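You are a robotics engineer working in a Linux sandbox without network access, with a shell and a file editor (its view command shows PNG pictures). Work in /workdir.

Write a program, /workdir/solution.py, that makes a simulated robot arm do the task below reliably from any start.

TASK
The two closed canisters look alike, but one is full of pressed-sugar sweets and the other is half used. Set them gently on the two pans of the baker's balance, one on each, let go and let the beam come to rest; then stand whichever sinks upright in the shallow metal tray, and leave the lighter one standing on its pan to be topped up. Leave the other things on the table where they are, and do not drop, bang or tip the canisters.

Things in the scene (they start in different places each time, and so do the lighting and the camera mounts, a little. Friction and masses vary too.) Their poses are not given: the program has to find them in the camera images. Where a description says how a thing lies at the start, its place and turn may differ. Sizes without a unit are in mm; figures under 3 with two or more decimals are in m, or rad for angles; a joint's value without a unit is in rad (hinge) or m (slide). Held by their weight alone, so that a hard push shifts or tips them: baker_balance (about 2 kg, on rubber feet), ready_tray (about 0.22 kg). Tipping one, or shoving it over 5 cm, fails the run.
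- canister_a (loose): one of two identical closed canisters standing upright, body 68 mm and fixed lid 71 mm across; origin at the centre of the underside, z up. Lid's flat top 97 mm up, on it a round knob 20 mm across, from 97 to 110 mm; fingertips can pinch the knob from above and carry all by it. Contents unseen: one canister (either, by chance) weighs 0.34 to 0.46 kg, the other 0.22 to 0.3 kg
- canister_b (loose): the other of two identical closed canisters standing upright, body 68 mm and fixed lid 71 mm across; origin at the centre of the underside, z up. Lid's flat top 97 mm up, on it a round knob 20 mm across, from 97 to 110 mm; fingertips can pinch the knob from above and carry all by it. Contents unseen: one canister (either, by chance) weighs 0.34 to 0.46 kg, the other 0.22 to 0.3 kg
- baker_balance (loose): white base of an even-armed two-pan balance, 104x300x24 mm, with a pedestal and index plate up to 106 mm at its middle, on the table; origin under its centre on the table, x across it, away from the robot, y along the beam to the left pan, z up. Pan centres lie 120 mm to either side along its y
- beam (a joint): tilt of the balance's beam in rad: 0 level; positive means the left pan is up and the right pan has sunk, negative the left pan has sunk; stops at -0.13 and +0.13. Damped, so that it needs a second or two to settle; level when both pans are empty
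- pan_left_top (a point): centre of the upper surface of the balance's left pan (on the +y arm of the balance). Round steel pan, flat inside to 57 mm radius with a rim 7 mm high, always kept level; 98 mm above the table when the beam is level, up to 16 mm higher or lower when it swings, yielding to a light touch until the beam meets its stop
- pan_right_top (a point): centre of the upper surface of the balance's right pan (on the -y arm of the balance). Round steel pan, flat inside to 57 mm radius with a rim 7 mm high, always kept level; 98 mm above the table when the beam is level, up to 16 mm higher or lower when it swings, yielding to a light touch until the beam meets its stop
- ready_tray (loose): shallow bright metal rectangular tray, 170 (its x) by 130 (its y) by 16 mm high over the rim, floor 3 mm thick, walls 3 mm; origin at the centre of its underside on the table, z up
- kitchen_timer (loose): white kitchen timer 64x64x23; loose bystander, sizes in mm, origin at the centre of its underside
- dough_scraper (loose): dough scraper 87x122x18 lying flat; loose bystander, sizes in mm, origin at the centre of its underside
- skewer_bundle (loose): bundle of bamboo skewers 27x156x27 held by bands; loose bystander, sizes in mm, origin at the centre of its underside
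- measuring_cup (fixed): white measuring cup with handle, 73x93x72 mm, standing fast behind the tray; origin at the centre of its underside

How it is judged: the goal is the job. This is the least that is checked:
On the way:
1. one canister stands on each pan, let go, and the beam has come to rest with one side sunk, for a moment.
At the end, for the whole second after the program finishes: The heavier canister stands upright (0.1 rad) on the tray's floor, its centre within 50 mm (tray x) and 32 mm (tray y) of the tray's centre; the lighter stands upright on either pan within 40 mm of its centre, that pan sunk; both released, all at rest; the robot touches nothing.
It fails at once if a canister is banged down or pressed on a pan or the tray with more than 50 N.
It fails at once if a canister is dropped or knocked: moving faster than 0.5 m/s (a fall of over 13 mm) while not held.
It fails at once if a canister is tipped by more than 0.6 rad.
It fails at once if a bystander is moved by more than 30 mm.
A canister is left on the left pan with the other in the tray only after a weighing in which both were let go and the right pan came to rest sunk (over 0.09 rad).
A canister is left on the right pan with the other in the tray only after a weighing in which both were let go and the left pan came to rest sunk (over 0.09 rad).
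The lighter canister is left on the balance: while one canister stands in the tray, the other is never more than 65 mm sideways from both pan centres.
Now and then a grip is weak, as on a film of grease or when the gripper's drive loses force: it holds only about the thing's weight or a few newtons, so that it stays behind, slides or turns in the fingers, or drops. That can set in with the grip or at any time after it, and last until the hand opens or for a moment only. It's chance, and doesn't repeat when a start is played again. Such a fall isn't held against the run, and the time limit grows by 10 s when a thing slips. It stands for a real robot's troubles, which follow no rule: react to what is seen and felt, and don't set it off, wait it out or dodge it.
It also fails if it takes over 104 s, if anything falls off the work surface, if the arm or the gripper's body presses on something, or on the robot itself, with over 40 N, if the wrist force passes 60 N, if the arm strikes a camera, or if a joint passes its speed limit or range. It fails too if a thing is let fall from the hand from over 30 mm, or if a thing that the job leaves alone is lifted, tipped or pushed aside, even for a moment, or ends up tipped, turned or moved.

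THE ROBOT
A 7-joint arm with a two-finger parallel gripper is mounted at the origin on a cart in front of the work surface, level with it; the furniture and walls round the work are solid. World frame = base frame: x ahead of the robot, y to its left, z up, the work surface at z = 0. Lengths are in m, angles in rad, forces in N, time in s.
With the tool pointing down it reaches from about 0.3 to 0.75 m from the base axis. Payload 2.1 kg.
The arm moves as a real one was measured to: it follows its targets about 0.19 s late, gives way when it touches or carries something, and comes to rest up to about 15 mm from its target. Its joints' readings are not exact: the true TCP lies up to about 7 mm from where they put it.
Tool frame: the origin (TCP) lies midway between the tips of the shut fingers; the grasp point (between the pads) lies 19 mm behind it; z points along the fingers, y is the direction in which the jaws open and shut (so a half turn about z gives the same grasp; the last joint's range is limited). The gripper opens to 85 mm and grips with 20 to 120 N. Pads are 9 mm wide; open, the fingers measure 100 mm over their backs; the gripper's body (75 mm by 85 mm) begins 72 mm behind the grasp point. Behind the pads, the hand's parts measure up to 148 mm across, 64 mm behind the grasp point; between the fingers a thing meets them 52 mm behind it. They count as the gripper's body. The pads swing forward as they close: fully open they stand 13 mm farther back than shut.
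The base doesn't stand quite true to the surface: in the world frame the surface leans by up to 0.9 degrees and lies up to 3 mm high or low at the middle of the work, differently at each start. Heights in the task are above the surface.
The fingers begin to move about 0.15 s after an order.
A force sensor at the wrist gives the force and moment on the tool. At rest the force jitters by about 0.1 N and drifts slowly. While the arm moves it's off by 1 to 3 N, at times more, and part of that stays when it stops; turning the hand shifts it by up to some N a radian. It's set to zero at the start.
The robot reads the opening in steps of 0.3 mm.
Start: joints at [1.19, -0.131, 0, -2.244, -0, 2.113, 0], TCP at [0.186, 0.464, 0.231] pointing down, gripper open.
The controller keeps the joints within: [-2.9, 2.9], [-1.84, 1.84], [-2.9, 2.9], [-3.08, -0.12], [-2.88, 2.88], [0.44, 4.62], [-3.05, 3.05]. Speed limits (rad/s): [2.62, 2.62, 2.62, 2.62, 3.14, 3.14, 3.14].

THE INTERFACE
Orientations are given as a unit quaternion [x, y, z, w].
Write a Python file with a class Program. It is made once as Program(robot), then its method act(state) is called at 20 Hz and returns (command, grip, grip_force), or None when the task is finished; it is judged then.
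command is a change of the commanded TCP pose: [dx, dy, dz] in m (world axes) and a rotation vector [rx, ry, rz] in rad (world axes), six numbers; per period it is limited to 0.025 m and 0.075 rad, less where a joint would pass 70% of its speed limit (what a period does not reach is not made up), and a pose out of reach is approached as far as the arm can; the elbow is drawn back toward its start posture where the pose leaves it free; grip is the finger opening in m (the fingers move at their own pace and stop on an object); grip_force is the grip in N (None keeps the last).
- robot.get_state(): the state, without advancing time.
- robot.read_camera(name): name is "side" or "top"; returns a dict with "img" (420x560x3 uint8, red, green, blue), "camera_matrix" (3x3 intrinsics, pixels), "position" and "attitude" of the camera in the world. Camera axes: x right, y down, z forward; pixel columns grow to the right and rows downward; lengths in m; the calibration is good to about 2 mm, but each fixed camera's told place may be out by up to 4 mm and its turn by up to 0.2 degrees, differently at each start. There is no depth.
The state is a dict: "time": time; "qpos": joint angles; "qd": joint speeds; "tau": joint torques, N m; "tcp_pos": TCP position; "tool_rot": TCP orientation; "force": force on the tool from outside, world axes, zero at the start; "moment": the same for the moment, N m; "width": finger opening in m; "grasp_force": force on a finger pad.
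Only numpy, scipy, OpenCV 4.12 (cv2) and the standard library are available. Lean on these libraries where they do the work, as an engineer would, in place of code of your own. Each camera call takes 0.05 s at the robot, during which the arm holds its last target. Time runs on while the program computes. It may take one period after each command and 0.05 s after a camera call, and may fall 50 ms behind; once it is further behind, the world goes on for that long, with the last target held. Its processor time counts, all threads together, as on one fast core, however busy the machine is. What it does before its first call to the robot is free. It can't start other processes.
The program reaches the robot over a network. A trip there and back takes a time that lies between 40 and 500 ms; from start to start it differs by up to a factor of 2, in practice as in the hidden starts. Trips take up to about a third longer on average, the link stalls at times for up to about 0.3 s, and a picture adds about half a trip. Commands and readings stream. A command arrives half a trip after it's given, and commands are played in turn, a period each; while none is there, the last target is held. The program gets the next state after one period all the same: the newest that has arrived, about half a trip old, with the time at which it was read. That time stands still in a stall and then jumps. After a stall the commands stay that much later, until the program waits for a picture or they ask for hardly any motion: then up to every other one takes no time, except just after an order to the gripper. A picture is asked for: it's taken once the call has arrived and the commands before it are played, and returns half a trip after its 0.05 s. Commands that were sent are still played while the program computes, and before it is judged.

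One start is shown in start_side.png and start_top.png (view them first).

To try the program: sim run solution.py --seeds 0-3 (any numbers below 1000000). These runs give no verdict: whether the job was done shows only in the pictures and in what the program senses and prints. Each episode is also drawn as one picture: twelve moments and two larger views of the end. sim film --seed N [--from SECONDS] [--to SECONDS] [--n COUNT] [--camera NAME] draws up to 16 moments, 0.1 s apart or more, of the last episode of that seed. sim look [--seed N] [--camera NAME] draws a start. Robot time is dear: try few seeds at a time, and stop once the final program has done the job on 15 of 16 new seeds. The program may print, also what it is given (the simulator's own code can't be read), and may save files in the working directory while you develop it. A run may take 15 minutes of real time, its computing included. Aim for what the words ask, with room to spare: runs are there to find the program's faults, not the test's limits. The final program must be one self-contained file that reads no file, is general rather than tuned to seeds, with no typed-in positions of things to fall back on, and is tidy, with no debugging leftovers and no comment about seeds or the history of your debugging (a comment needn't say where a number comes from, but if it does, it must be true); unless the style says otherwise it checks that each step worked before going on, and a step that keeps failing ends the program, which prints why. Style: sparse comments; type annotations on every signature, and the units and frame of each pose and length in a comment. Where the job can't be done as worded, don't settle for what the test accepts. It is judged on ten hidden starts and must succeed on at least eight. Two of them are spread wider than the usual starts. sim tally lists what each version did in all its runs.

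View /workdir/start_side.png

View /workdir/start_top.png

```bash
cd /workdir; ls -la; sim --help; sim run --help; sim look --help; sim film --help; nproc; python3 -V
```

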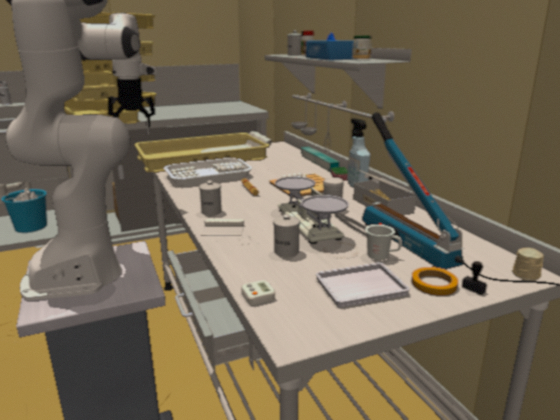

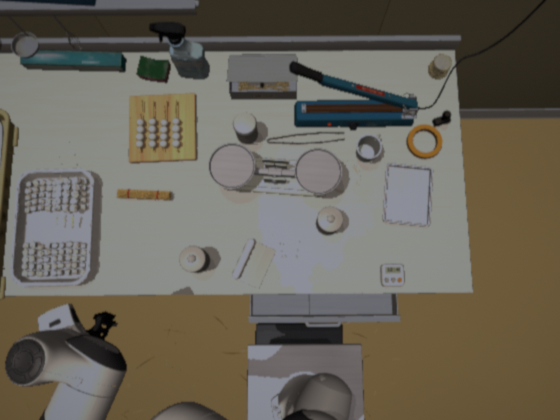

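```text
total 560
drwxr-xr-x  3 agent agent   4096 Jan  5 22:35 .
drwxr-xr-x 23 root  root    4096 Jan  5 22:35 ..
drwxr-xr-x  2 agent agent   4096 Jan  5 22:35 pics
-rw-r--r--  1 agent agent 333062 Jan  1  1970 start_side.png
-rw-r--r--  1 agent agent 222689 Jan  1  1970 start_top.png
usage: sim [-h] {run,look,film,tally} ...

positional arguments:
  {run,look,film,tally}

options:
  -h, --help            show this help message and exit
usage: sim run [-h] [--seeds SEEDS] [--film] program

positional arguments:
  program

options:
  -h, --help     show this help message and exit
  --seeds SEEDS
  --film
usage: sim look [-h] [--seed SEED] [--camera CAMERA]

options:
  -h, --help       show this help message and exit
  --seed SEED
  --camera CAMERA
usage: sim film [-h] [--seed SEED] [--from START] [--to STOP] [--n N]
                [--camera CAMERA]

options:
  -h, --help       show this help message and exit
  --seed SEED
  --from START
  --to STOP
  --n N
  --camera CAMERA
4
Python 3.13.15
```

```bash
cd /workdir; for s in 0 1 2 3; do time sim look --seed $s; done; sim look --seed 4 --camera top; ls -la pics; sim tally; python3 -c "import cv2,scipy,matplotlib"
```

```text
picture: /workdir/pics/look_1.png
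picture: /workdir/pics/look_2.png
picture: /workdir/pics/look_3.png
picture: /workdir/pics/look_4.png
picture: /workdir/pics/look_5.png
total 1500
drwxr-xr-x 2 agent agent   4096 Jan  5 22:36 .
drwxr-xr-x 3 agent agent   4096 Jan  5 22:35 ..
-rw-r--r-- 1 agent agent 320534 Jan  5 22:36 look_1.png
-rw-r--r-- 1 agent agent 323564 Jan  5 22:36 look_2.png
-rw-r--r-- 1 agent agent 324948 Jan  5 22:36 look_3.png
-rw-r--r-- 1 agent agent 324563 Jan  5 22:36 look_4.png
-rw-r--r-- 1 agent agent 223669 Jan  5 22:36 look_5.png
no runs yet

real	0m5.379s
user	0m0.022s
sys	0m0.011s

real	0m3.113s
user	0m0.017s
sys	0m0.017s

real	0m3.282s
user	0m0.028s
sys	0m0.008s

real	0m3.067s
user	0m0.027s
sys	0m0.014s
Traceback (most recent call last):
  File "<string>", line 1, in <module>
    import cv2,scipy,matplotlib
ModuleNotFoundError: No module named 'matplotlib'
```

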